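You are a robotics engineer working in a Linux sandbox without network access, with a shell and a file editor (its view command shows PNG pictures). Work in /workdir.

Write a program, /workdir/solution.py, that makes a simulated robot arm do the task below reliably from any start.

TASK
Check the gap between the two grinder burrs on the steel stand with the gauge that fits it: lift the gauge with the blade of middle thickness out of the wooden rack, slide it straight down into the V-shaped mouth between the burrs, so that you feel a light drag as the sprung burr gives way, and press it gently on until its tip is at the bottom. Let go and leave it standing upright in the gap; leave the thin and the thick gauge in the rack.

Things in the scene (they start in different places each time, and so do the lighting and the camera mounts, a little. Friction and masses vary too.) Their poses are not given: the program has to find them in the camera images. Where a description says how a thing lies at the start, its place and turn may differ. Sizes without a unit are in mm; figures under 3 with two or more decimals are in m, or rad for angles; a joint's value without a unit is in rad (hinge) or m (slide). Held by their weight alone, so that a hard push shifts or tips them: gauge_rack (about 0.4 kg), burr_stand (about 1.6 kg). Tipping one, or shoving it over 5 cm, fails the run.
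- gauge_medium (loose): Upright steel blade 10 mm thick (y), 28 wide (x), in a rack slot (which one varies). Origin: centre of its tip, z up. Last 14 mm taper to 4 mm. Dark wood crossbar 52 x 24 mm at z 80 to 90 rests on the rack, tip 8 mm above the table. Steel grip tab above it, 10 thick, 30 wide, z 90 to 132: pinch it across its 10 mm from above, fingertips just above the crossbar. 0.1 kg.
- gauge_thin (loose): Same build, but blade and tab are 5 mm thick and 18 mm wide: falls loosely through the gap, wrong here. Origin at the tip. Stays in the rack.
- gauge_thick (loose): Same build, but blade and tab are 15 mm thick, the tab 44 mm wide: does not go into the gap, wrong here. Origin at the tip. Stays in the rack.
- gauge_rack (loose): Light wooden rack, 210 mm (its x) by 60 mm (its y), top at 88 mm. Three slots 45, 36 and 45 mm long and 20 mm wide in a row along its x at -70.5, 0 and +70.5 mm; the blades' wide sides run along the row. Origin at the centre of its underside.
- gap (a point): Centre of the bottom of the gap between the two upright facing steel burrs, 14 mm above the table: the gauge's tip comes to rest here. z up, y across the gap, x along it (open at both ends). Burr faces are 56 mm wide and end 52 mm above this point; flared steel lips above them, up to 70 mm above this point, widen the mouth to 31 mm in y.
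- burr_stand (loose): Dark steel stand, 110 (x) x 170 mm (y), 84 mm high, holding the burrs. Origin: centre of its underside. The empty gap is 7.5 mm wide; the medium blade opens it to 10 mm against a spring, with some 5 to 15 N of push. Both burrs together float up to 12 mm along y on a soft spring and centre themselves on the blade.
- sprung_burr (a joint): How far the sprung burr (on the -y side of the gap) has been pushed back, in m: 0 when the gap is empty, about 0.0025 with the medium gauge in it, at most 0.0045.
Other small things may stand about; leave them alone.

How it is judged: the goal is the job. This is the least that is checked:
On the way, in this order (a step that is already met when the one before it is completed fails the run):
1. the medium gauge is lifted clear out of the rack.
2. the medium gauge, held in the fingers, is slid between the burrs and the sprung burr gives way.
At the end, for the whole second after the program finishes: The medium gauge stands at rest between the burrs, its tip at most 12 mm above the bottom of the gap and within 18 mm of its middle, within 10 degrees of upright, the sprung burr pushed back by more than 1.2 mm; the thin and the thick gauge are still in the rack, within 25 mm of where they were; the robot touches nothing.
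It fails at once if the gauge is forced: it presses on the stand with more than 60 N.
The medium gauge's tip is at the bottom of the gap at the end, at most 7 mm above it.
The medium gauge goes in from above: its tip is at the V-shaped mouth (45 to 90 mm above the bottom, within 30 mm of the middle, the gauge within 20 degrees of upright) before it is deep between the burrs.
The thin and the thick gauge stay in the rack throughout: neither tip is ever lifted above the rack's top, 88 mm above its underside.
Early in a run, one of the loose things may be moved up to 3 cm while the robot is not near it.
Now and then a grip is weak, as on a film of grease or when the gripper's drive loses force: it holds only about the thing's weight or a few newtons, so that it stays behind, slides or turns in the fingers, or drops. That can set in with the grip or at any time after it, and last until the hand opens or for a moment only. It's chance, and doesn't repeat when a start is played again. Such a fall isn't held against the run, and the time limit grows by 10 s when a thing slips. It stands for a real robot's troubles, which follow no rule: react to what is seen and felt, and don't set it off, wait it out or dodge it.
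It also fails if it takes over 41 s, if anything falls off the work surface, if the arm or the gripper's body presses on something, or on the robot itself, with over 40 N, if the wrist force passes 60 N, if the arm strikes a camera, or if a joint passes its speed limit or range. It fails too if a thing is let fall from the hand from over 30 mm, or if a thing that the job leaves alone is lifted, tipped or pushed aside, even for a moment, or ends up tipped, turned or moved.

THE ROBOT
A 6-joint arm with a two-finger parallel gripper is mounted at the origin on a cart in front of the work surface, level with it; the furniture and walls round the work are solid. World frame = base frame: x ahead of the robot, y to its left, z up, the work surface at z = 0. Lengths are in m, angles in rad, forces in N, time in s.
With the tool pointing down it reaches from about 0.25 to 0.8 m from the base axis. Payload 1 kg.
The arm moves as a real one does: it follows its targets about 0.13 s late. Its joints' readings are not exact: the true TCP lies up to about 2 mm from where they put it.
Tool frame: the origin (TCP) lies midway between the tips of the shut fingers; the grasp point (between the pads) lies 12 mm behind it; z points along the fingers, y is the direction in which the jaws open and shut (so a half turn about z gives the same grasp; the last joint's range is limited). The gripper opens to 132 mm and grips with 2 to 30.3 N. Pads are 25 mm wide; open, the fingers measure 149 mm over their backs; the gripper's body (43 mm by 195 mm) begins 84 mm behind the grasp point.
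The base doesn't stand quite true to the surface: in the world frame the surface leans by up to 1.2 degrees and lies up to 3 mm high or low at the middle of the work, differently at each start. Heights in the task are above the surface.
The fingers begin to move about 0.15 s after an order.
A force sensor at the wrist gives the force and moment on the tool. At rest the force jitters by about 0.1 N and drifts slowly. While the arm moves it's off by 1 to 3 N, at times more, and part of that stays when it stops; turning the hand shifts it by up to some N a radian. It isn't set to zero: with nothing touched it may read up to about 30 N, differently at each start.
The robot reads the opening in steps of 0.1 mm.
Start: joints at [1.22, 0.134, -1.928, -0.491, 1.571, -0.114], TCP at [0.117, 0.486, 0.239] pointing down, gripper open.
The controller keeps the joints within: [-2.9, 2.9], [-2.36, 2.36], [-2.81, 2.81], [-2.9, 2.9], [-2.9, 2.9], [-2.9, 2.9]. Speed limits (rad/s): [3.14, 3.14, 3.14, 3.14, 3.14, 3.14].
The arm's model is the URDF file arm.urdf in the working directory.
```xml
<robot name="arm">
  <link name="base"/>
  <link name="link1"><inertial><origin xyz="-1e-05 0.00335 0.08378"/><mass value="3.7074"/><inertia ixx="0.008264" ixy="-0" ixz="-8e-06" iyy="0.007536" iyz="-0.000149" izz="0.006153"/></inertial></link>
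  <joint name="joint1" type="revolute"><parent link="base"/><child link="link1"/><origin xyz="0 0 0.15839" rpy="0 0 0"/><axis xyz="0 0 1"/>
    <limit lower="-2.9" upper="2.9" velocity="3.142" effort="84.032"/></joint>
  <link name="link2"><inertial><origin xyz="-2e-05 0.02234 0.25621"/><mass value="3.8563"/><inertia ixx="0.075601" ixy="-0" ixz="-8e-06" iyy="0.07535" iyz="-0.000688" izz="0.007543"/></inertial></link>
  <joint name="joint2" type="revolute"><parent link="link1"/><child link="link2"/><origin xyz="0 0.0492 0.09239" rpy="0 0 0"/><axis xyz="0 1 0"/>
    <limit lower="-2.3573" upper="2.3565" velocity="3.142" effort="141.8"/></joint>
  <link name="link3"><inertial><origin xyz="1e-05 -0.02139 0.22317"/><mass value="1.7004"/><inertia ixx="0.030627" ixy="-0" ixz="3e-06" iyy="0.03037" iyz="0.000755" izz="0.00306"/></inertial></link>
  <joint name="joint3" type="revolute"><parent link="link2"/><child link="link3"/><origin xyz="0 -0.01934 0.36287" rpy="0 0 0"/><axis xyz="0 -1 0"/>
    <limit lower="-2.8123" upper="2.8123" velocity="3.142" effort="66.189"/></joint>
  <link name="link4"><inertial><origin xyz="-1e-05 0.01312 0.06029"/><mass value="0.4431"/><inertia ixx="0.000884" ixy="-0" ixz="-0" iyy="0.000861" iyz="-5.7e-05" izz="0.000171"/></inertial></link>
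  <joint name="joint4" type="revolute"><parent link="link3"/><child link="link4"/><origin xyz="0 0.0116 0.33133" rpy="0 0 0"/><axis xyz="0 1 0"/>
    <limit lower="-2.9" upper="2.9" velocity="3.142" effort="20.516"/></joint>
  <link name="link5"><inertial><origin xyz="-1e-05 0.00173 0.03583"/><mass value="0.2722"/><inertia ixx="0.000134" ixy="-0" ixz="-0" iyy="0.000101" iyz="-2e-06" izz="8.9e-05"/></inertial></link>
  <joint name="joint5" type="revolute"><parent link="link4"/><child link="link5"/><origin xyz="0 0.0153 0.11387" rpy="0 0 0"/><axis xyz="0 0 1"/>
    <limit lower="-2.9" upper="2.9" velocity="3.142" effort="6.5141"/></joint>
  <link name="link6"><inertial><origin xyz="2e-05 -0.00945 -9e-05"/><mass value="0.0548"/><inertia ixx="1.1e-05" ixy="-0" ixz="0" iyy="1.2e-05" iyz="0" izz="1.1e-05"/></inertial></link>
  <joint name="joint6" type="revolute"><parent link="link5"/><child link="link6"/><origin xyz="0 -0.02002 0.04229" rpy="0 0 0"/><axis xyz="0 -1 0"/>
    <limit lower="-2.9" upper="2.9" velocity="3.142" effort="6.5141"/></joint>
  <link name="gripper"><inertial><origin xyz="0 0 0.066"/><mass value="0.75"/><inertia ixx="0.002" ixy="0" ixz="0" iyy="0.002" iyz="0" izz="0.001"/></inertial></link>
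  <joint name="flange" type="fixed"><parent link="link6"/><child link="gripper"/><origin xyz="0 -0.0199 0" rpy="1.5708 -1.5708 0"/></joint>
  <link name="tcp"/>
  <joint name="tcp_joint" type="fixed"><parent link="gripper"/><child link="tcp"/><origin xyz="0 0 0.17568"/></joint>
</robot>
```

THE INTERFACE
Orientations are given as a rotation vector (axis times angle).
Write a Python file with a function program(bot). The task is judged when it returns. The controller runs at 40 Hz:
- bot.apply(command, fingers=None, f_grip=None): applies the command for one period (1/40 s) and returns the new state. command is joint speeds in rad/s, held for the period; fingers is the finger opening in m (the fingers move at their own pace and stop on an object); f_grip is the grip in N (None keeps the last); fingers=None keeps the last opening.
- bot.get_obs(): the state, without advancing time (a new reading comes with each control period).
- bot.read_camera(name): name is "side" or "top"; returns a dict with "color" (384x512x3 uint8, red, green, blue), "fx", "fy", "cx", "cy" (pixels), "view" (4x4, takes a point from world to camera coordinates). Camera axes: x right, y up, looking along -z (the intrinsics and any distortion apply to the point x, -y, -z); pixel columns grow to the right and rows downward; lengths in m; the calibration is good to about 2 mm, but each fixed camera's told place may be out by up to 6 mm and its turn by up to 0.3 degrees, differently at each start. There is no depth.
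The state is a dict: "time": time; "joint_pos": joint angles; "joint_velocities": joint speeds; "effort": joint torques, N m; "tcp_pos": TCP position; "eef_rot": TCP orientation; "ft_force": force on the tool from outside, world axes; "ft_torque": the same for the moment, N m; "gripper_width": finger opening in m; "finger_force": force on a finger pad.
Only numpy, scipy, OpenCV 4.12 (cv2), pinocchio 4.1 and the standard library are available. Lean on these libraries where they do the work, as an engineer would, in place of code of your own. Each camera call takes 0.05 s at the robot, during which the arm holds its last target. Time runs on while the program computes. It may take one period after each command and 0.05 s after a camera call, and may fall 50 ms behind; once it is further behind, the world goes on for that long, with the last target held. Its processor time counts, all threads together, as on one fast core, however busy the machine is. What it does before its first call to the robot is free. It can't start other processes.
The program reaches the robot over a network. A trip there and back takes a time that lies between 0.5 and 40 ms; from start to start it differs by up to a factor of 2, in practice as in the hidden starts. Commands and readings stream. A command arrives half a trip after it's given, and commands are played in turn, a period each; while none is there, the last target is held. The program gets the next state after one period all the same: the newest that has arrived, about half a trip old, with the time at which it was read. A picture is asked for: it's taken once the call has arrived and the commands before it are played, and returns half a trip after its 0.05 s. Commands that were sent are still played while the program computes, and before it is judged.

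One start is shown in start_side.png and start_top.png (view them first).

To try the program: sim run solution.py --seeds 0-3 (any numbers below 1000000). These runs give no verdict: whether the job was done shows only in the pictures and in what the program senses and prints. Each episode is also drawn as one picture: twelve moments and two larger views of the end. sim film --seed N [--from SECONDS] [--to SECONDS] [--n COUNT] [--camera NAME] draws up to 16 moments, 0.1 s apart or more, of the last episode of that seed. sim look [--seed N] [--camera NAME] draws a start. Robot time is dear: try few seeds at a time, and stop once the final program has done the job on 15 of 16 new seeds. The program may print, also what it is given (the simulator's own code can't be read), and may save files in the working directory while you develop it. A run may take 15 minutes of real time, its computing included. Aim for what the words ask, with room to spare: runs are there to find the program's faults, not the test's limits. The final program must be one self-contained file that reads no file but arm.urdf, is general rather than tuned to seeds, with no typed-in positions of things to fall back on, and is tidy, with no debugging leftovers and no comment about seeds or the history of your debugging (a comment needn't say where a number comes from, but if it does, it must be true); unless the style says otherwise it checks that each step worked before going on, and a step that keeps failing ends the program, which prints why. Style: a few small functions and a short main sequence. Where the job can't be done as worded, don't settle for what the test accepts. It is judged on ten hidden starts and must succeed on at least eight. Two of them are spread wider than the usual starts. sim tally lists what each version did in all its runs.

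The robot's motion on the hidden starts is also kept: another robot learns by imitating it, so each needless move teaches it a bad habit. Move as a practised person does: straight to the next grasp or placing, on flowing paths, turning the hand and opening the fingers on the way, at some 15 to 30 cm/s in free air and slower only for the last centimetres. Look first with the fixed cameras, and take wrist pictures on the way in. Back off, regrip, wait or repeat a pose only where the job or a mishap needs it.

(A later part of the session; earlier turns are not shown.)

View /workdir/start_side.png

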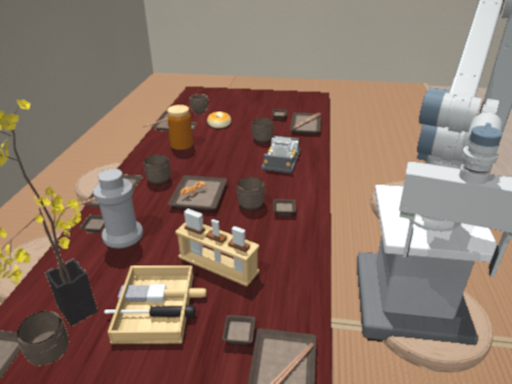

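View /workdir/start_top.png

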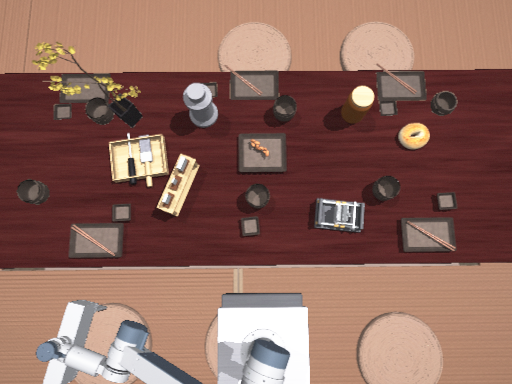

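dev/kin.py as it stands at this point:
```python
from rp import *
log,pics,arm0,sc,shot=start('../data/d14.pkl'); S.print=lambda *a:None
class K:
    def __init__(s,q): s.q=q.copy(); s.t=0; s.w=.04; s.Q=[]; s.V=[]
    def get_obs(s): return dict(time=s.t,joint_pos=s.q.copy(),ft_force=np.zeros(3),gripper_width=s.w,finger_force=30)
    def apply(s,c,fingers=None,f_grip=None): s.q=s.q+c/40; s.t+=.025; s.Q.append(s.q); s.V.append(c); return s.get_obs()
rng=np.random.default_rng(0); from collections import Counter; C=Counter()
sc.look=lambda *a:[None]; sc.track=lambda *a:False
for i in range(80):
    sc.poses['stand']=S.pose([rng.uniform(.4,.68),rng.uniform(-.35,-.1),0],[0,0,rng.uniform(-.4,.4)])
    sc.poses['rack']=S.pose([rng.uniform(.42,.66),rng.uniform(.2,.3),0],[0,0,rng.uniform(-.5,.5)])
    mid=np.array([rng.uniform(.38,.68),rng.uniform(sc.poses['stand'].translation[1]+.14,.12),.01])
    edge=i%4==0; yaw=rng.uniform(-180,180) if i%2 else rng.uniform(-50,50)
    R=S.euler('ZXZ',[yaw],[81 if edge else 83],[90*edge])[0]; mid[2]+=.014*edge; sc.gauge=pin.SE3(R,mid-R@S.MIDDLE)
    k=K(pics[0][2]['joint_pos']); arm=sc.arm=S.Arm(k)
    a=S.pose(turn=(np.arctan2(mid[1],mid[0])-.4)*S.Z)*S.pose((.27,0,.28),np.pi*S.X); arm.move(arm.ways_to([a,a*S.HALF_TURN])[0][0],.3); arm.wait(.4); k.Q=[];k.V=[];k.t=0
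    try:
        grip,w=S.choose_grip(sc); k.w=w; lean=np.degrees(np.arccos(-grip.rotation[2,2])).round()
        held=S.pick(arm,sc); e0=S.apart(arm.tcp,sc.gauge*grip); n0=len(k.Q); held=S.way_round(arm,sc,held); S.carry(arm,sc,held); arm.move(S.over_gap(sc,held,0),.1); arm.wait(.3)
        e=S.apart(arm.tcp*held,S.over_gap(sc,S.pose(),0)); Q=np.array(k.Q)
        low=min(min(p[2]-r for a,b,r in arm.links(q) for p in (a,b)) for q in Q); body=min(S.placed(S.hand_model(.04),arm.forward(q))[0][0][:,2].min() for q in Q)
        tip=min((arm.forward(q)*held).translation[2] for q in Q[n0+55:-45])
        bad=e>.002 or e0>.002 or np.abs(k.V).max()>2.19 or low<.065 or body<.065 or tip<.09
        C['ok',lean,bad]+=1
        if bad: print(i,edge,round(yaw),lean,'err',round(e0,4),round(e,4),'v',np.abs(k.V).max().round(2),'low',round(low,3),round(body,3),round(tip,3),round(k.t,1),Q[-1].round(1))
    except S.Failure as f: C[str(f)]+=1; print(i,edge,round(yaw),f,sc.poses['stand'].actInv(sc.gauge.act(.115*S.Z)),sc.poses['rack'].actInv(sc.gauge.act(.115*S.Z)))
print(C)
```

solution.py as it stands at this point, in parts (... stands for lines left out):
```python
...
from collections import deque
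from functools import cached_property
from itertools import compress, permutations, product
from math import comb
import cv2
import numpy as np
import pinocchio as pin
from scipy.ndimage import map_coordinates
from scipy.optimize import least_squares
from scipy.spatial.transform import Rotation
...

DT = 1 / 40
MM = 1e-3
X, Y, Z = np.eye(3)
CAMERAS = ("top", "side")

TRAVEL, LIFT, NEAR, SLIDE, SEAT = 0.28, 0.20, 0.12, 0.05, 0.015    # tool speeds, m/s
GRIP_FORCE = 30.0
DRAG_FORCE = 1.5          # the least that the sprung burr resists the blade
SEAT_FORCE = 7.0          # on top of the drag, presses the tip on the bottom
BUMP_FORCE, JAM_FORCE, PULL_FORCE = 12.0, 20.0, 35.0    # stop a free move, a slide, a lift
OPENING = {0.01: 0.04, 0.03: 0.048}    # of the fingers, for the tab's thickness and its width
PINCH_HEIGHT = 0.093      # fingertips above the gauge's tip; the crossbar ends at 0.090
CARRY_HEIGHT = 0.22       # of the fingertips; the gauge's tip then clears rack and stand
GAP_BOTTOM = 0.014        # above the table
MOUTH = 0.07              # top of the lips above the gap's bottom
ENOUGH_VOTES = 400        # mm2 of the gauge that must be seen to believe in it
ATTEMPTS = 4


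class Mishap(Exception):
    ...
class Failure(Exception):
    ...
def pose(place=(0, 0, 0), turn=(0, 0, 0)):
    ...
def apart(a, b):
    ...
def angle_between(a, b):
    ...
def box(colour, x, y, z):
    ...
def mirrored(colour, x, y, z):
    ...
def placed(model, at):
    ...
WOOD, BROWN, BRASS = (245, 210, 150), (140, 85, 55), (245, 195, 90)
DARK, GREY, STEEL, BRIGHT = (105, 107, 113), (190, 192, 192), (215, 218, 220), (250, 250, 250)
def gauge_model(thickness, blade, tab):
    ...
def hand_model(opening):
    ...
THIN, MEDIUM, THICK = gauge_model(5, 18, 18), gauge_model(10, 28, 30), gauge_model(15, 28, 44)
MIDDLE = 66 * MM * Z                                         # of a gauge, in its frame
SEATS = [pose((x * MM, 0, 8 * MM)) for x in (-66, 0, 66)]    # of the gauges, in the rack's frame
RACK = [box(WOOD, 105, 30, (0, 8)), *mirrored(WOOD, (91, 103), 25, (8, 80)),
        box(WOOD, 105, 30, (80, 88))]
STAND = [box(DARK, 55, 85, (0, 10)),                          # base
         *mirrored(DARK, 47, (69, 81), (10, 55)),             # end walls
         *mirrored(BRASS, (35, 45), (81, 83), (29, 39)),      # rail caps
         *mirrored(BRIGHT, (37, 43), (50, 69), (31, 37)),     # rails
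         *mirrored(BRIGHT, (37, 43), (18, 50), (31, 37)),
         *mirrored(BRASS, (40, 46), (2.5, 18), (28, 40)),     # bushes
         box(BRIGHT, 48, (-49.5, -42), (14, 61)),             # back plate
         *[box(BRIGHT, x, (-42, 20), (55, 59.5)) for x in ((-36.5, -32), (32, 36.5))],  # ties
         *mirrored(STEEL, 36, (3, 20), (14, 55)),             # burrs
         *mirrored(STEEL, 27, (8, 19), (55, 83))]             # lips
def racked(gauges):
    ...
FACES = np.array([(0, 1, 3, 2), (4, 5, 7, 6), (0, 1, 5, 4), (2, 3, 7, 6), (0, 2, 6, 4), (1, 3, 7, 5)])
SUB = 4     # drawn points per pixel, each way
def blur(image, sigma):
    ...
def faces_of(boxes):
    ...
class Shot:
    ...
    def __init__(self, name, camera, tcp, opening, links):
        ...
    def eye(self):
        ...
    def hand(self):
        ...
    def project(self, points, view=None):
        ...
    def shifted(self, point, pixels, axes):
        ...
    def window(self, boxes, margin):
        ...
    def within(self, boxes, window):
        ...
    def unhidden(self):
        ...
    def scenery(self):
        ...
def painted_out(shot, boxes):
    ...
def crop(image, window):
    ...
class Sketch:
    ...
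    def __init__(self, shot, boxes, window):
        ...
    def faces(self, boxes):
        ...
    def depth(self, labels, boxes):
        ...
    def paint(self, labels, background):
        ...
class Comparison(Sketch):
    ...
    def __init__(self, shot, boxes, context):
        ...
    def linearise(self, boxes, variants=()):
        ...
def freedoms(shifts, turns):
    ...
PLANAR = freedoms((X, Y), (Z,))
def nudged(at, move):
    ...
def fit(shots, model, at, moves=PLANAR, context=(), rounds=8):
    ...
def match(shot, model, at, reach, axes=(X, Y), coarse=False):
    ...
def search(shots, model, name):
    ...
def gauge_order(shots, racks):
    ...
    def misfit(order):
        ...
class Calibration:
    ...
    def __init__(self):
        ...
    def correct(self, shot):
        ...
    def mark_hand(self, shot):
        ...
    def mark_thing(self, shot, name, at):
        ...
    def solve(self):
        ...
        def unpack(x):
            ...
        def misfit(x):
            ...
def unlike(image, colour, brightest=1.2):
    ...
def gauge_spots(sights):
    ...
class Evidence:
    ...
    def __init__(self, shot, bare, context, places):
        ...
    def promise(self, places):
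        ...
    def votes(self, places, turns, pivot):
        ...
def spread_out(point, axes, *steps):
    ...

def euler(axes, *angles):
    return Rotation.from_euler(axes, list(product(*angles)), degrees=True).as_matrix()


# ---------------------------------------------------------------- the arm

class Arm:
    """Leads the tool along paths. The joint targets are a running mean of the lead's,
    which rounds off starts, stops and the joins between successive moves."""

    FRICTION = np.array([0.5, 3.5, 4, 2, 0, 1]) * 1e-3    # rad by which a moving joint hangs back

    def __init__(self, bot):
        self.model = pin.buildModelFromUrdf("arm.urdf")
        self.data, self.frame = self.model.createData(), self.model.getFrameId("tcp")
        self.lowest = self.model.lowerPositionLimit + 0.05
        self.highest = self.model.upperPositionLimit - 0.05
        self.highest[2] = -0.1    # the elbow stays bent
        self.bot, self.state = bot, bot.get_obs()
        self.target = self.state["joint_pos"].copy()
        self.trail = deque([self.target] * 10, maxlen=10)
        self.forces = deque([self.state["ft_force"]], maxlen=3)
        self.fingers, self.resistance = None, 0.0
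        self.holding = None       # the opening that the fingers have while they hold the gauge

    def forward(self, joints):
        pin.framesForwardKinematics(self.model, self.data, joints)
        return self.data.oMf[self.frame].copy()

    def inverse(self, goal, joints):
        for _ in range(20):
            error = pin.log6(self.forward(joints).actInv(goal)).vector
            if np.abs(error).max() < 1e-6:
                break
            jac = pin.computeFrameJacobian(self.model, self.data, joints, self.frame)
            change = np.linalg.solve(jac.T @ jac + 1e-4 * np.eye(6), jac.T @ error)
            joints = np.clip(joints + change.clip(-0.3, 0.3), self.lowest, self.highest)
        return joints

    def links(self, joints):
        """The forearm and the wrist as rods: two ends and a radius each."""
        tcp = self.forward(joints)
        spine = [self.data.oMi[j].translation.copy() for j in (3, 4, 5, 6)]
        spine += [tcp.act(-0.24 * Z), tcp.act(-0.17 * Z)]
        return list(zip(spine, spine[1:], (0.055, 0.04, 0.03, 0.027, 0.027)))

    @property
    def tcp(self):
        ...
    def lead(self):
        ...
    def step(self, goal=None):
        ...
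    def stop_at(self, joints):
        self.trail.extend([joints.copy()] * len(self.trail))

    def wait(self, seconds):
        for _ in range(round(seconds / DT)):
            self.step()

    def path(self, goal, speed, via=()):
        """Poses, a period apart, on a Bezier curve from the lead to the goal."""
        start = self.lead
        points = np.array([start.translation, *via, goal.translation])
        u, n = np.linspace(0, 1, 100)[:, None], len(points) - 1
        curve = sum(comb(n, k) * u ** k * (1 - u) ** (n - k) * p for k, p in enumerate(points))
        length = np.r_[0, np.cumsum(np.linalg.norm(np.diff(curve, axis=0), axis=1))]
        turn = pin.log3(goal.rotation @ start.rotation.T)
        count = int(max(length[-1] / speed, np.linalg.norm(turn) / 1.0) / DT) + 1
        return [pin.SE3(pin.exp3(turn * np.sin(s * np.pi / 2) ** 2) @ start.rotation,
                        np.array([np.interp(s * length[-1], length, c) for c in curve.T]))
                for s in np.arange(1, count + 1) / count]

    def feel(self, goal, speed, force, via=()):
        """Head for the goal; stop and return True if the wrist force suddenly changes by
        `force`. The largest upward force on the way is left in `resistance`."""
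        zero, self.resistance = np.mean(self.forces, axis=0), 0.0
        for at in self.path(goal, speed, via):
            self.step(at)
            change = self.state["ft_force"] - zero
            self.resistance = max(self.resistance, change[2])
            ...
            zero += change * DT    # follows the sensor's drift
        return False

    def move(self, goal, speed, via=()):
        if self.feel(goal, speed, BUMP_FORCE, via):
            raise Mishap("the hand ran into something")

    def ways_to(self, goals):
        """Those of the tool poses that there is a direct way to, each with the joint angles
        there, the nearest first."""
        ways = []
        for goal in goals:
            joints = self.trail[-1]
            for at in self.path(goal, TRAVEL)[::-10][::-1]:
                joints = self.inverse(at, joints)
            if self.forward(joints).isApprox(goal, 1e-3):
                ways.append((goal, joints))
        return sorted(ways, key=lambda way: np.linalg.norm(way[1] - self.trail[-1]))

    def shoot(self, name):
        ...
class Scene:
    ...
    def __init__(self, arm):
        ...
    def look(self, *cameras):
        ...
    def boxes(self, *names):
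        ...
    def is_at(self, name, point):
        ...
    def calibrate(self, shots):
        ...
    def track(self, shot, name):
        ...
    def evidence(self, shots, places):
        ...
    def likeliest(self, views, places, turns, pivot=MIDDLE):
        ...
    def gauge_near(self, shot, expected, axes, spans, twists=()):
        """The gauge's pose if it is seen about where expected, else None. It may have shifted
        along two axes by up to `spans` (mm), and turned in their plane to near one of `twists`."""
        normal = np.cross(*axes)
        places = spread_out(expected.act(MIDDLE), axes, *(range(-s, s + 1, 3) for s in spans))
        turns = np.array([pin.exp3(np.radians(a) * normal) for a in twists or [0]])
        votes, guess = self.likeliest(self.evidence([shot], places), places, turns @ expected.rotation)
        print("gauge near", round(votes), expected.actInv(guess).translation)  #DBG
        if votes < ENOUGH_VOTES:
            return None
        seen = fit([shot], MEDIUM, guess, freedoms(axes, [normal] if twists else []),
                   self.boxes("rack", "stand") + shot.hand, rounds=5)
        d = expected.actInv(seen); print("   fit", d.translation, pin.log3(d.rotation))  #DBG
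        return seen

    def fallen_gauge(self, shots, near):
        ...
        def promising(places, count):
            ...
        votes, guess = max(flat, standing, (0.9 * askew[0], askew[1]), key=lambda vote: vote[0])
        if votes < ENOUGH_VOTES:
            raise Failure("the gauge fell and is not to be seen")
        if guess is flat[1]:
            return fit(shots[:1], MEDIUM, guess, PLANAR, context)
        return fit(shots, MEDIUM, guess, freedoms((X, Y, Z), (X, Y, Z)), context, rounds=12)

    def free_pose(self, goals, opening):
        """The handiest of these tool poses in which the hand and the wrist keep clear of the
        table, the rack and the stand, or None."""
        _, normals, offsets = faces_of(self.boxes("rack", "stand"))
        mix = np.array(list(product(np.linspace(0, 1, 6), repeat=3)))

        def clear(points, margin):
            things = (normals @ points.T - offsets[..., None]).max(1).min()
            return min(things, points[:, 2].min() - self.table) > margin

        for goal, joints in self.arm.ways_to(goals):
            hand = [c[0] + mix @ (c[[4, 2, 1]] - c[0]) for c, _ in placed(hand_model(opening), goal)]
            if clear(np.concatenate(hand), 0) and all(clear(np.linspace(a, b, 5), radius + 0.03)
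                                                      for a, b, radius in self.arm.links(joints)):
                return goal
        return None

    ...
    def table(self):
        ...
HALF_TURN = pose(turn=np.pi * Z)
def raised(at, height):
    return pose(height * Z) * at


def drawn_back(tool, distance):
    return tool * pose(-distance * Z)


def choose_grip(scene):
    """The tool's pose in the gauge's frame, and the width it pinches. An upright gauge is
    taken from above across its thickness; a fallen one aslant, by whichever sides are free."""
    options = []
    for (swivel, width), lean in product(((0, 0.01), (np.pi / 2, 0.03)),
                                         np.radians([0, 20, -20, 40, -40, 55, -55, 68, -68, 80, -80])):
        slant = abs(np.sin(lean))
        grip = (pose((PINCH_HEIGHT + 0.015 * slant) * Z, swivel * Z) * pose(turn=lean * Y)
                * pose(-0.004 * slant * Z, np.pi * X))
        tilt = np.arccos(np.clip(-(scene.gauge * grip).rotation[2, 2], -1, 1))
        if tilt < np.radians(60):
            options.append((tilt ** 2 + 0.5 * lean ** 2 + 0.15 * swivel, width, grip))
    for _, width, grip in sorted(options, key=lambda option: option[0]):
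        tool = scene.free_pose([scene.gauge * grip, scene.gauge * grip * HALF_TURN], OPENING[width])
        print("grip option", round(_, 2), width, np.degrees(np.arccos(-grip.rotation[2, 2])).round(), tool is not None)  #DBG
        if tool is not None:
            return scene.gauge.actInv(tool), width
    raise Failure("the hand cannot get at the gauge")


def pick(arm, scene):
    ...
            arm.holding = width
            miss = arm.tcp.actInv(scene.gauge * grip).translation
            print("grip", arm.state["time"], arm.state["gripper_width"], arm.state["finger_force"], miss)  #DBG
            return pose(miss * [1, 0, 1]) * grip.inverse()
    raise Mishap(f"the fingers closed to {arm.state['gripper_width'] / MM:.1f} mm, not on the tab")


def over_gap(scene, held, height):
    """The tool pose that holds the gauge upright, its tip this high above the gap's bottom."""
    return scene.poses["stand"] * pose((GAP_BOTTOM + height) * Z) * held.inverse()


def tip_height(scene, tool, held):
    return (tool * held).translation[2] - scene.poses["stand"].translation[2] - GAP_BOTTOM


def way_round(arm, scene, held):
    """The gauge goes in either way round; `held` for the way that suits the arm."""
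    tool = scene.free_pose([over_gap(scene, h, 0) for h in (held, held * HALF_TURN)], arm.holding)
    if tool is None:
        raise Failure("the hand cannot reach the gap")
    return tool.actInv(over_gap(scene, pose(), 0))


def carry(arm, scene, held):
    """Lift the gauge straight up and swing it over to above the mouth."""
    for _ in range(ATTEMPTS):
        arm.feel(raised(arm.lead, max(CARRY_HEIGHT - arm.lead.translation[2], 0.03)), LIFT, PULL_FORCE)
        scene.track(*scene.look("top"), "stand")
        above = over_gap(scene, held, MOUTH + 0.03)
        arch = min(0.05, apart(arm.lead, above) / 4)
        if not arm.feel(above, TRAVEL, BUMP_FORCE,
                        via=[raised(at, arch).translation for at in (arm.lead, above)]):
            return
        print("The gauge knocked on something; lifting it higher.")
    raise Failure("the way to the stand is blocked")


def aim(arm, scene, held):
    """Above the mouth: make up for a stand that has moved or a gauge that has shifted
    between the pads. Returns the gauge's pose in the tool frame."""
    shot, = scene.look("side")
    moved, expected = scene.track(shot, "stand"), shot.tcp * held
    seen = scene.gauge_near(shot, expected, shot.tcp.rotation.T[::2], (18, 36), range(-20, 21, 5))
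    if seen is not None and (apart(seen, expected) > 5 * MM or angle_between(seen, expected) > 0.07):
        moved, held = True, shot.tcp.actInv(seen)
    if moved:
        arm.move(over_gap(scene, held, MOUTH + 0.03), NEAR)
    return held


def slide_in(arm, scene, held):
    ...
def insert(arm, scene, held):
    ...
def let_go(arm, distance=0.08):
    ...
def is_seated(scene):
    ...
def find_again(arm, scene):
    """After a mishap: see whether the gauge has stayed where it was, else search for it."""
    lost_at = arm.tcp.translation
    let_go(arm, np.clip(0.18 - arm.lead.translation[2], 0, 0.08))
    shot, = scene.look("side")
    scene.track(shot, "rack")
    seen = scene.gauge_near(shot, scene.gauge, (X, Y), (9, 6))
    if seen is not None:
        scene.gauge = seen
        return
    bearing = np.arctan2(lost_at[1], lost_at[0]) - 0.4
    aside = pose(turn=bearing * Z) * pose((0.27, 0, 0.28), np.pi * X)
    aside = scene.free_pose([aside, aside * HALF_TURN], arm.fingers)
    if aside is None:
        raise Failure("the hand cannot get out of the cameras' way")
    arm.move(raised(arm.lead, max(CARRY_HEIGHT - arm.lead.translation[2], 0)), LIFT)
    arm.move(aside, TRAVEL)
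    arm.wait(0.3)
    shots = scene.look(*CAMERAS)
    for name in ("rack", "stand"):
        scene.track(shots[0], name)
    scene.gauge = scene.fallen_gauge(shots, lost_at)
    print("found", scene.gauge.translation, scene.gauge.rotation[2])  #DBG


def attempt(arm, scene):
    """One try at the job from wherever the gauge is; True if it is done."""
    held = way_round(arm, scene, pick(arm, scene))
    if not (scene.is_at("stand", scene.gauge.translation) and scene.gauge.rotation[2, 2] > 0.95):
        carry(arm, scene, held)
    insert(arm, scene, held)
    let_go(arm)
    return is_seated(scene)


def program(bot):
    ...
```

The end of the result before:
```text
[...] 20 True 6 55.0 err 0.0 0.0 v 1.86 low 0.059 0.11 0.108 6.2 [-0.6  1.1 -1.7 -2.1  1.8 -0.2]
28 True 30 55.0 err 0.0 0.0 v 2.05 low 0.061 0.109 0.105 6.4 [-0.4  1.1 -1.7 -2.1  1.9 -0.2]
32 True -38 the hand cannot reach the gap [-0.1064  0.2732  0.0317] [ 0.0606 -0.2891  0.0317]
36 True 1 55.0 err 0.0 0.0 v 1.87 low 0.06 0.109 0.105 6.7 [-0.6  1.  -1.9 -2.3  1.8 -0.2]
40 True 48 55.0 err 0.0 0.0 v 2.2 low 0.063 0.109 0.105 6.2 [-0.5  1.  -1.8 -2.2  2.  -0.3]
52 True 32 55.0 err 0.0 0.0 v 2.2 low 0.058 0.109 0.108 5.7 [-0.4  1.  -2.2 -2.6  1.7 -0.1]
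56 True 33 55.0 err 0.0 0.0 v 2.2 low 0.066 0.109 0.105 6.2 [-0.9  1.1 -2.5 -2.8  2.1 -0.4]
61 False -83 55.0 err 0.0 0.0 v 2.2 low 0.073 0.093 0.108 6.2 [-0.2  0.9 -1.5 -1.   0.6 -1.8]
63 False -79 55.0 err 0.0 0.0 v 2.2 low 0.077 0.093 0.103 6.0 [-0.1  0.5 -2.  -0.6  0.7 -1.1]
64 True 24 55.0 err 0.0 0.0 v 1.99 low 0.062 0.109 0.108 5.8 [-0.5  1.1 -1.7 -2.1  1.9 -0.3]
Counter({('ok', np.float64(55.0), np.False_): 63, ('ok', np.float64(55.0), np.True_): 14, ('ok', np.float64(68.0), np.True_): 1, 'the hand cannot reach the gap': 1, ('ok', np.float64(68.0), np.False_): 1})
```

```bash
cd /workdir; python - <<'E'
s=open('solution.py').read()
def sub(a,b,new):
    global s
    i=s.index(a); j=s.index(b,i) if b else len(s); s=s[:i]+new+s[j:]
def rep(a,b):
    global s
    assert a in s,a; s=s.replace(a,b)
sub("        turn = pin.log3(goal.rotation @ start","    def feel(",'''        first = tilt_and_spin(start)
        turn = tilt_and_spin(goal) - first
        turn[2] = (turn[2] + np.pi) % (2 * np.pi) - np.pi
        count = int(max(length[-1] / speed, np.linalg.norm(turn) / TURN_SPEED) / DT) + 1
        return [tool_pose([np.interp(s * length[-1], length, c) for c in curve.T],
                          *(first + turn * np.sin(s * np.pi / 2) ** 2))
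                for s in np.arange(1, count + 1) / count]

''')
rep("class Arm:",'''def tool_pose(place, tilt_x, tilt_y, spin):
    """The tool pointing down, spun about the vertical and then tilted."""
    return pose(place, (tilt_x, tilt_y, 0)) * pose(turn=spin * Z) * pose(turn=np.pi * X)


def tilt_and_spin(tool):
    tilt = pin.Quaternion.FromTwoVectors(-Z, tool.rotation[:, 2].copy()).matrix()
    x, y, _ = tilt.T @ tool.rotation[:, 0]
    return np.r_[pin.log3(tilt)[:2], np.arctan2(y, x)]


class Arm:''')
rep("GRIP_FORCE = 30.0\n","TURN_SPEED = 0.9          # rad/s\nGRIP_FORCE = 30.0\n")
sub("        def clear(points, margin)","        return None\n\n    @property",'''        def clear(points, of_things, of_table):
            return ((normals @ points.T - offsets[..., None]).max(1).min() > of_things
                    and points[:, 2].min() - self.table > of_table)

        for goal, joints in self.arm.ways_to(goals):
            hand = [c[0] + mix @ (c[[4, 2, 1]] - c[0]) for c, _ in placed(hand_model(opening), goal)]
            if clear(np.concatenate(hand), 0, 0) and all(
                    clear(np.linspace(a, b, 5), radius + 0.02, radius + CLUTTER_HEIGHT)
                    for a, b, radius in self.arm.links(joints)):
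                return goal
''')
rep("GAP_BOTTOM = 0.014 ","CLUTTER_HEIGHT = 0.07     # the wrist stays above small things standing about\nGAP_BOTTOM = 0.014 ")
rep("aside = pose(turn=bearing * Z) * pose((0.27, 0, 0.28), np.pi * X)","aside = pose(turn=bearing * Z) * tool_pose((0.27, 0, 0.28), 0, 0, 0)")
open('solution.py','w').write(s)
E
cd dev; sed -i 's/range(80)/range(160)/' kin.py; OMP_NUM_THREADS=1 python kin.py
```

```text
0 True 4 the hand cannot reach the gap [-0.1135  0.2598  0.0317] [ 0.0172 -0.3139  0.0317]
5 False -159 the hand cannot reach the gap [-0.1721  0.4439  0.016 ] [-0.0485 -0.1438  0.016 ]
8 True 26 the hand cannot reach the gap [0.1624 0.1385 0.0317] [ 0.0324 -0.2845  0.0317]
9 False 82 55.0 err 0.0 0.3595 v 2.2 low -0.156 -0.103 0.131 10.8 [-0.2  0.9 -2.   2.8  0.7  0.9]
19 False 89 55.0 err 0.0 0.0 v 2.2 low -0.248 -0.141 0.034 13.0 [-0.2  1.  -1.2 -0.6  0.6  1.6]
20 True 6 the hand cannot reach the gap [-0.2267  0.2835  0.0317] [ 0.0004 -0.2365  0.0317]
28 True 30 the hand cannot reach the gap [-0.064   0.2036  0.0317] [ 0.1828 -0.1798  0.0317]
32 True -38 the hand cannot reach the gap [-0.1064  0.2732  0.0317] [ 0.0606 -0.2891  0.0317]
36 True 1 the hand cannot reach the gap [0.0307 0.1541 0.0317] [ 0.1425 -0.3441  0.0317]
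40 True 48 the hand cannot reach the gap [-0.0431  0.1417  0.0317] [ 0.2204 -0.1878  0.0317]
44 True -18 the hand cannot reach the gap [-0.2211  0.0824  0.0317] [-0.3022 -0.3589  0.0317]
52 True 32 the hand cannot reach the gap [-0.1569  0.1656  0.0317] [ 0.0506 -0.1987  0.0317]
56 True 33 the hand cannot reach the gap [0.1264 0.247  0.0317] [-0.1972 -0.2501  0.0317]
60 True 7 the hand cannot reach the gap [-0.1714  0.2765  0.0317] [ 0.0055 -0.2834  0.0317]
61 False -83 55.0 err 0.0 0.0 v 2.2 low 0.073 0.093 0.108 6.2 [-0.2  0.9 -1.5 -1.   0.6 -1.8]
63 False -79 55.0 err 0.0 0.0 v 2.2 low 0.077 0.093 0.103 6.1 [-0.1  0.5 -2.  -0.6  0.7 -1.1]
64 True 24 the hand cannot reach the gap [-0.2544  0.2046  0.0317] [-0.1856 -0.2588  0.0317]
80 True 2 the hand cannot reach the gap [0.1786 0.15   0.0317] [ 0.0437 -0.3206  0.0317]
86 False 43 the hand cannot reach the gap [-0.0369  0.1114  0.016 ] [ 0.2239 -0.347   0.016 ]
87 False -49 55.0 err 0.0 0.0 v 2.2 low 0.093 0.093 0.104 6.1 [-0.3  0.8 -2.1 -1.6  0.6 -2. ]
91 False -135 55.0 err 0.0 0.0 v 2.2 low 0.091 0.093 0.102 7.0 [-0.1  0.9 -1.5 -1.   0.6 -1.7]
92 True -48 the hand cannot reach the gap [-0.176   0.3408  0.0317] [-0.1274 -0.2735  0.0317]
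96 True -26 the hand cannot reach the gap [-0.0318  0.1814  0.0317] [-0.0389 -0.1916  0.0317]
116 True -26 the hand cannot reach the gap [-0.0544  0.1957  0.0317] [ 0.0294 -0.225   0.0317]
120 True -5 the hand cannot reach the gap [-0.1248  0.3219  0.0317] [-0.109  -0.2475  0.0317]
131 False -59 55.0 err 0.0 0.0 v 2.2 low 0.084 0.093 0.105 5.8 [-0.1  0.7 -1.6 -0.4  0.7 -1.1]
132 True 36 the hand cannot reach the gap [0.0334 0.1448 0.0317] [ 0.0579 -0.2301  0.0317]
135 False -83 55.0 err 0.0 0.0 v 2.2 low 0.075 0.093 0.103 6.2 [-0.3  0.8 -1.9 -1.3  0.6 -1.8]
136 True -15 the hand cannot reach the gap [-0.0735  0.101   0.0317] [-0.1278 -0.2906  0.0317]
139 False 166 the hand cannot get at the gauge [-0.0342  0.3002  0.016 ] [-0.0354 -0.0439  0.016 ]
140 True -14 the hand cannot reach the gap [-0.0734  0.2666  0.0317] [-0.1644 -0.2479  0.0317]
148 True -27 the hand cannot reach the gap [-0.1213  0.1854  0.0317] [-0.0923 -0.3216  0.0317]
157 False -123 55.0 err 0.0 0.0 v 2.2 low 0.085 0.093 0.108 7.2 [-0.3  1.1 -1.5 -1.6  0.8 -2.4]
159 False -98 55.0 err 0.0 0.0 v 2.2 low 0.076 0.093 0.103 6.2 [-0.1  0.5 -2.2 -0.9  0.6 -1.3]
Counter({('ok', np.float64(55.0), np.False_): 123, 'the hand cannot reach the gap': 23, ('ok', np.float64(55.0), np.True_): 10, ('ok', np.float64(68.0), np.False_): 3, 'the hand cannot get at the gauge': 1})
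```

```bash
cd /workdir; python - <<'E'
s=open('solution.py').read()
def sub(a,b,new):
    global s
    i=s.index(a); j=s.index(b,i) if b else len(s); s=s[:i]+new+s[j:]
def rep(a,b):
    global s
    assert a in s,a; s=s.replace(a,b)
sub("def tool_pose","class Arm:","")
rep("tool_pose((0.27, 0, 0.28), 0, 0, 0)","pose((0.27, 0, 0.28), np.pi * X)")
rep("TURN_SPEED = 0.9          # rad/s","TURN_SPEED = 1.1          # of the wrist joints, rad/s")
sub("        self.lowest =","        self.bot, self.state",'''        self.lowest = self.model.lowerPositionLimit + 0.05
        self.highest = self.model.upperPositionLimit - 0.05
        self.highest[2], self.lowest[4] = -0.1, 0.25    # elbow and wrist never straighten
''')
sub("    def inverse(self","    def links",'''    def inverse(self, goal, joints):
        """Joint angles for a tool pose, found from these ones."""
        for _ in range(40):
            error = pin.log6(self.forward(joints).actInv(goal)).vector
            if np.abs(error).max() < 1e-6:
                break
            jac = pin.computeFrameJacobian(self.model, self.data, joints, self.frame)
            change = np.linalg.solve(jac.T @ jac + 1e-4 * np.eye(6), jac.T @ error)
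            joints = joints + change / max(1, np.abs(change).max() / 0.4)
            joints[:5] = joints[:5].clip(self.lowest[:5], self.highest[:5])
        joints = np.r_[joints[:5], (joints[5] + np.pi) % (2 * np.pi) - np.pi]
        return joints.clip(self.lowest, self.highest)

''')
sub("    def path(self","    def feel(",'''    def path(self, goal, speed, via=()):
        """Poses, a period apart, on a Bezier curve from the lead to the goal. The hand turns
        on the way as it would if each joint went straight to its last angle."""
        points = np.array([self.lead.translation, *via, goal.translation])
        u, n = np.linspace(0, 1, 100)[:, None], len(points) - 1
        curve = sum(comb(n, k) * u ** k * (1 - u) ** (n - k) * p for k, p in enumerate(points))
        length = np.r_[0, np.cumsum(np.linalg.norm(np.diff(curve, axis=0), axis=1))]
        first = self.trail[-1]
        change = self.inverse(goal, first) - first
        count = int(max(length[-1] / speed, np.abs(change[3:]).max() / TURN_SPEED) / DT) + 1
        for s in np.arange(1, count + 1) / count:
            at = self.forward(first + change * np.sin(s * np.pi / 2) ** 2)
            at.translation = np.array([np.interp(s * length[-1], length, c) for c in curve.T])
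            yield at

''')
sub("    def ways_to","    def shoot",'''    def reachable(self, goals):
        """Those of the tool poses that the arm can take, with its joint angles, nearest first."""
        here = self.trail[-1]
        ways = [(goal, self.inverse(goal, here)) for goal in goals]
        return sorted([way for way in ways if self.forward(way[1]).isApprox(way[0], 1e-3)],
                      key=lambda way: np.linalg.norm(way[1] - here))

''')
rep("self.arm.ways_to(goals)","self.arm.reachable(goals)")
open('solution.py','w').write(s)
E
cd dev; sed -i 's/ways_to/reachable/' kin.py; OMP_NUM_THREADS=1 python kin.py
```

```text
0 True 4 the hand cannot reach the gap [-0.1135  0.2598  0.0317] [ 0.0172 -0.3139  0.0317]
8 True 26 the hand cannot reach the gap [0.1624 0.1385 0.0317] [ 0.0324 -0.2845  0.0317]
9 False 82 55.0 err 0.0 0.1411 v 2.2 low -0.23 -0.122 0.099 6.2 [-0.2  1.7 -0.9  2.9  0.7  0.9]
19 False 89 55.0 err 0.3433 0.0 v 2.2 low -0.295 -0.203 -0.31 10.1 [-0.2  1.  -1.2 -0.6  2.5 -1.5]
20 True 6 the hand cannot reach the gap [-0.2267  0.2835  0.0317] [ 0.0004 -0.2365  0.0317]
28 True 30 the hand cannot reach the gap [-0.064   0.2036  0.0317] [ 0.1828 -0.1798  0.0317]
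36 True 1 the hand cannot reach the gap [0.0307 0.1541 0.0317] [ 0.1425 -0.3441  0.0317]
40 True 48 the hand cannot reach the gap [-0.0431  0.1417  0.0317] [ 0.2204 -0.1878  0.0317]
44 True -18 the hand cannot reach the gap [-0.2211  0.0824  0.0317] [-0.3022 -0.3589  0.0317]
52 True 32 the hand cannot reach the gap [-0.1569  0.1656  0.0317] [ 0.0506 -0.1987  0.0317]
56 True 33 the hand cannot reach the gap [0.1264 0.247  0.0317] [-0.1972 -0.2501  0.0317]
60 True 7 the hand cannot reach the gap [-0.1714  0.2765  0.0317] [ 0.0055 -0.2834  0.0317]
64 True 24 the hand cannot reach the gap [-0.2544  0.2046  0.0317] [-0.1856 -0.2588  0.0317]
80 True 2 the hand cannot reach the gap [0.1786 0.15   0.0317] [ 0.0437 -0.3206  0.0317]
86 False 43 the hand cannot reach the gap [-0.0369  0.1114  0.016 ] [ 0.2239 -0.347   0.016 ]
96 True -26 the hand cannot reach the gap [-0.0318  0.1814  0.0317] [-0.0389 -0.1916  0.0317]
120 True -5 the hand cannot reach the gap [-0.1248  0.3219  0.0317] [-0.109  -0.2475  0.0317]
131 False -59 55.0 err 0.0 0.0 v 2.2 low 0.085 0.093 0.106 6.9 [-0.1  0.7 -1.6 -0.4  0.7 -1.1]
132 True 36 the hand cannot reach the gap [0.0334 0.1448 0.0317] [ 0.0579 -0.2301  0.0317]
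136 True -15 the hand cannot reach the gap [-0.0735  0.101   0.0317] [-0.1278 -0.2906  0.0317]
139 False 166 the hand cannot get at the gauge [-0.0342  0.3002  0.016 ] [-0.0354 -0.0439  0.016 ]
148 True -27 the hand cannot reach the gap [-0.1213  0.1854  0.0317] [-0.0923 -0.3216  0.0317]
Counter({('ok', np.float64(55.0), np.False_): 135, 'the hand cannot reach the gap': 18, ('ok', np.float64(55.0), np.True_): 3, ('ok', np.float64(68.0), np.False_): 3, 'the hand cannot get at the gauge': 1})
```

```bash
cd /workdir; python - <<'E'
s=open('solution.py').read()
def sub(a,b,new):
    global s
    i=s.index(a); j=s.index(b,i) if b else len(s); s=s[:i]+new+s[j:]
def rep(a,b):
    global s
    assert a in s,a; s=s.replace(a,b)
rep('''        for _ in range(40):
            error = pin.log6(self.forward(joints).actInv(goal)).vector
''','''        turn = self.forward(joints).actInv(goal).rotation
        spin = np.arctan2(turn[1, 0] - turn[0, 1], turn[0, 0] + turn[1, 1])
        joints = np.r_[joints[:5], joints[5] + spin]
        for _ in range(30):
            rest = self.forward(joints).actInv(goal)
            error = np.r_[rest.translation, pin.log3(rest.rotation)]
''')
rep('''        joints = np.r_[joints[:5], (joints[5] + np.pi) % (2 * np.pi) - np.pi]
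''','''        joints[5] = (joints[5] + np.pi) % (2 * np.pi) - np.pi
''')
sub("    def reachable","    def shoot",'''    def reachable(self, goals, start=None):
        """Those of the tool poses that the arm can take, each with its joint angles;
        first the nearest to the lead, or to the given joint angles."""
        start = self.trail[-1] if start is None else start
        ways = [(goal, self.inverse(goal, start)) for goal in goals]
        return sorted([(goal, joints) for goal, joints in ways if abs(joints[5]) < 2.7
                       and self.forward(joints).isApprox(goal, 1e-3)],
                      key=lambda way: np.linalg.norm(way[1] - start))

''')
sub("    def free_pose","    @property\n    def table",'''    def free_poses(self, goals, opening, start=None):
        """Those of the reachable tool poses in which the hand and the wrist keep clear of
        the table, the rack and the stand, each with its joint angles."""
        _, normals, offsets = faces_of(self.boxes("rack", "stand"))
        mix = np.array(list(product(np.linspace(0, 1, 6), repeat=3)))

        def clear(points, of_things, of_table):
            return ((normals @ points.T - offsets[..., None]).max(1).min() > of_things
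                    and points[:, 2].min() - self.table > of_table)

        for goal, joints in self.arm.reachable(goals, start):
            hand = [c[0] + mix @ (c[[4, 2, 1]] - c[0]) for c, _ in placed(hand_model(opening), goal)]
            if clear(np.concatenate(hand), 0, 0) and all(
                    clear(np.linspace(a, b, 5), radius + 0.02, radius + CLUTTER_HEIGHT)
                    for a, b, radius in self.arm.links(joints)):
                yield goal, joints

''')
sub("def choose_grip","def pick",'''def over_gap(scene, held, height):
    """The tool pose that holds the gauge upright, its tip this high above the gap's bottom."""
    return scene.poses["stand"] * pose((GAP_BOTTOM + height) * Z) * held.inverse()


def tip_height(scene, tool, held):
    return (tool * held).translation[2] - scene.poses["stand"].translation[2] - GAP_BOTTOM


def grips_on(gauge):
    """Tool poses in the gauge's frame that pinch the tab, with its width there, best first:
    from above across its thickness if the gauge is upright, aslant if it has fallen."""
    options = []
    for (swivel, width), lean in product(((0, 0.01), (np.pi / 2, 0.03)),
                                         np.radians([0, 20, -20, 40, -40, 55, -55, 68, -68, 80, -80])):
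        slant = abs(np.sin(lean))
        grip = (pose((PINCH_HEIGHT + 0.015 * slant) * Z, swivel * Z) * pose(turn=lean * Y)
                * pose(-0.004 * slant * Z, np.pi * X))
        tilt = np.arccos(np.clip(-(gauge * grip).rotation[2, 2], -1, 1))
        if tilt < np.radians(60):
            options.append((tilt ** 2 + 0.5 * lean ** 2 + 0.15 * swivel, grip, width))
    return [(grip, width) for _, grip, width in sorted(options, key=lambda option: option[0])]


def choose_grip(scene):
    """The best grip with which the hand has room both here and at the gap. Hand and gauge are
    the same after a half turn; `scene.gauge` is set to the way round in which it will go in."""
    for grip, width in grips_on(scene.gauge):
        tools = [scene.gauge * grip, scene.gauge * grip * HALF_TURN]
        for tool, joints in scene.free_poses(tools, OPENING[width]):
            gauges = [scene.gauge, scene.gauge * HALF_TURN]
            ends = [over_gap(scene, tool.actInv(gauge), 0) for gauge in gauges]
            for end, _ in scene.free_poses(ends, width, joints):
                scene.gauge = tool * end.actInv(over_gap(scene, pose(), 0))
                return scene.gauge.actInv(tool), width
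    raise Failure("the hand cannot get at the gauge and bring it to the gap")


''')
i=s.rindex("def over_gap"); j=s.index("def carry"); s=s[:i]+s[j:]
rep("    held = way_round(arm, scene, pick(arm, scene))\n","    held = pick(arm, scene)\n")
rep('''    aside = scene.free_pose([aside, aside * HALF_TURN], arm.fingers)
    if aside is None:
        raise Failure("the hand cannot get out of the cameras' way")
''','''    aside, _ = arm.reachable([aside, aside * HALF_TURN])[0]
''')
open('solution.py','w').write(s)
E
cd dev; sed -i 's/held=S.way_round(arm,sc,held); //; s/grip,w=S.choose_grip(sc); k.w=w;/grip,w=S.choose_grip(sc); k.w=w; G=sc.gauge*grip;/; s/sc.gauge\*grip); n0/G); n0/' kin.py; OMP_NUM_THREADS=1 python kin.py
```

```text
9 False 82 55.0 err 0.0 0.1211 v 2.2 low -0.223 -0.142 0.071 6.7 [-0.2  1.6 -1.4  2.9  0.7  0.9]
19 False 89 55.0 err 0.4378 0.7561 v 2.2 low -0.294 -0.18 0.601 11.4 [-0.4  1.9 -0.1  2.9  0.6  2.1]
86 False 43 the hand cannot get at the gauge and bring it to the gap [-0.0369  0.1114  0.016 ] [ 0.2239 -0.347   0.016 ]
96 True -26 40.0 err 0.0 0.312 v 2.2 low -0.294 -0.169 0.08 9.0 [-0.1  1.3 -1.8  2.9  0.9  0.8]
131 False -59 55.0 err 0.0 0.0 v 2.2 low 0.085 0.093 0.106 6.8 [-0.1  0.7 -1.6 -0.4  0.7 -1.1]
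132 True 36 55.0 err 0.0 0.1863 v 2.2 low -0.295 -0.171 0.095 7.6 [-0.3  2.3 -0.1  2.9  1.7 -0. ]
139 False 166 the hand cannot get at the gauge and bring it to the gap [-0.0342  0.3002  0.016 ] [-0.0354 -0.0439  0.016 ]
Counter({('ok', np.float64(55.0), np.False_): 139, ('ok', np.float64(40.0), np.False_): 11, ('ok', np.float64(55.0), np.True_): 4, ('ok', np.float64(68.0), np.False_): 3, 'the hand cannot get at the gauge and bring it to the gap': 2, ('ok', np.float64(40.0), np.True_): 1})
```

```bash
cd /workdir; python - <<'E'
s=open('solution.py').read()
a="        self.highest[2], self.lowest[4] = -0.1, 0.25    # elbow and wrist never straighten\n"
assert a in s
s=s.replace(a,a+"        self.lowest[3], self.highest[3] = -2.4, 1.6     # nor does the wrist fold right back\n")
open('solution.py','w').write(s)
E
cd dev; sed -i 's/range(160)/range(300)/' kin.py;  OMP_NUM_THREADS=1 python kin.py
```

```text
9 False 82 55.0 err 0.0 0.0 v 2.2 low -0.144 -0.115 0.088 8.1 [-0.2  0.9 -2.  -1.9  0.7  0.9]
19 False 89 55.0 err 0.0 0.0 v 2.2 low -0.339 -0.289 -0.013 10.8 [-0.2  1.  -1.2 -0.6  0.6  1.6]
86 False 43 the hand cannot get at the gauge and bring it to the gap [-0.0369  0.1114  0.016 ] [ 0.2239 -0.347   0.016 ]
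96 True -26 40.0 err 0.0 0.0 v 2.2 low -0.297 -0.273 -0.127 9.9 [-0.2  1.2 -0.4  0.7  1.4 -0.2]
132 True 36 55.0 err 0.0 0.0 v 2.2 low -0.188 -0.155 -0.104 8.7 [-0.3  1.2 -0.5  0.9  1.6  0. ]
139 False 166 the hand cannot get at the gauge and bring it to the gap [-0.0342  0.3002  0.016 ] [-0.0354 -0.0439  0.016 ]
172 True 48 80.0 err 0.0 0.0 v 2.12 low 0.122 0.116 0.087 7.8 [-0.5  1.2 -0.6  1.1  1.1 -0.1]
208 True -40 40.0 err 0.0 0.0 v 2.2 low -0.309 -0.296 -0.132 10.4 [-0.4  1.3 -0.2  0.7  1.3 -0.3]
224 True -40 the hand cannot get at the gauge and bring it to the gap [-0.3306  0.1401  0.0317] [-0.3074 -0.0394  0.0317]
228 True -34 40.0 err 0.0 0.0 v 2.2 low -0.216 -0.196 -0.09 8.8 [-0.2  1.2 -0.4  0.6  1.4 -0.2]
233 False -6 the hand cannot get at the gauge and bring it to the gap [-0.0735  0.072   0.016 ] [-0.1195 -0.2758  0.016 ]
238 False 16 the hand cannot get at the gauge and bring it to the gap [0.0649 0.0846 0.016 ] [-0.0091 -0.3043  0.016 ]
260 True 22 55.0 err 0.0 0.0 v 2.2 low -0.224 -0.205 -0.122 8.7 [-0.6  1.3 -0.2  1.   1.4 -0.1]
283 False 111 55.0 err 0.0 0.0 v 2.2 low -0.158 -0.154 0.088 6.9 [-0.6  0.7 -1.6 -0.2  2.4 -2.2]
Counter({('ok', np.float64(55.0), np.False_): 248, ('ok', np.float64(40.0), np.False_): 20, ('ok', np.float64(68.0), np.False_): 17, ('ok', np.float64(55.0), np.True_): 5, 'the hand cannot get at the gauge and bring it to the gap': 5, ('ok', np.float64(40.0), np.True_): 3, ('ok', np.float64(80.0), np.True_): 1, ('ok', np.float64(80.0), np.False_): 1})
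```

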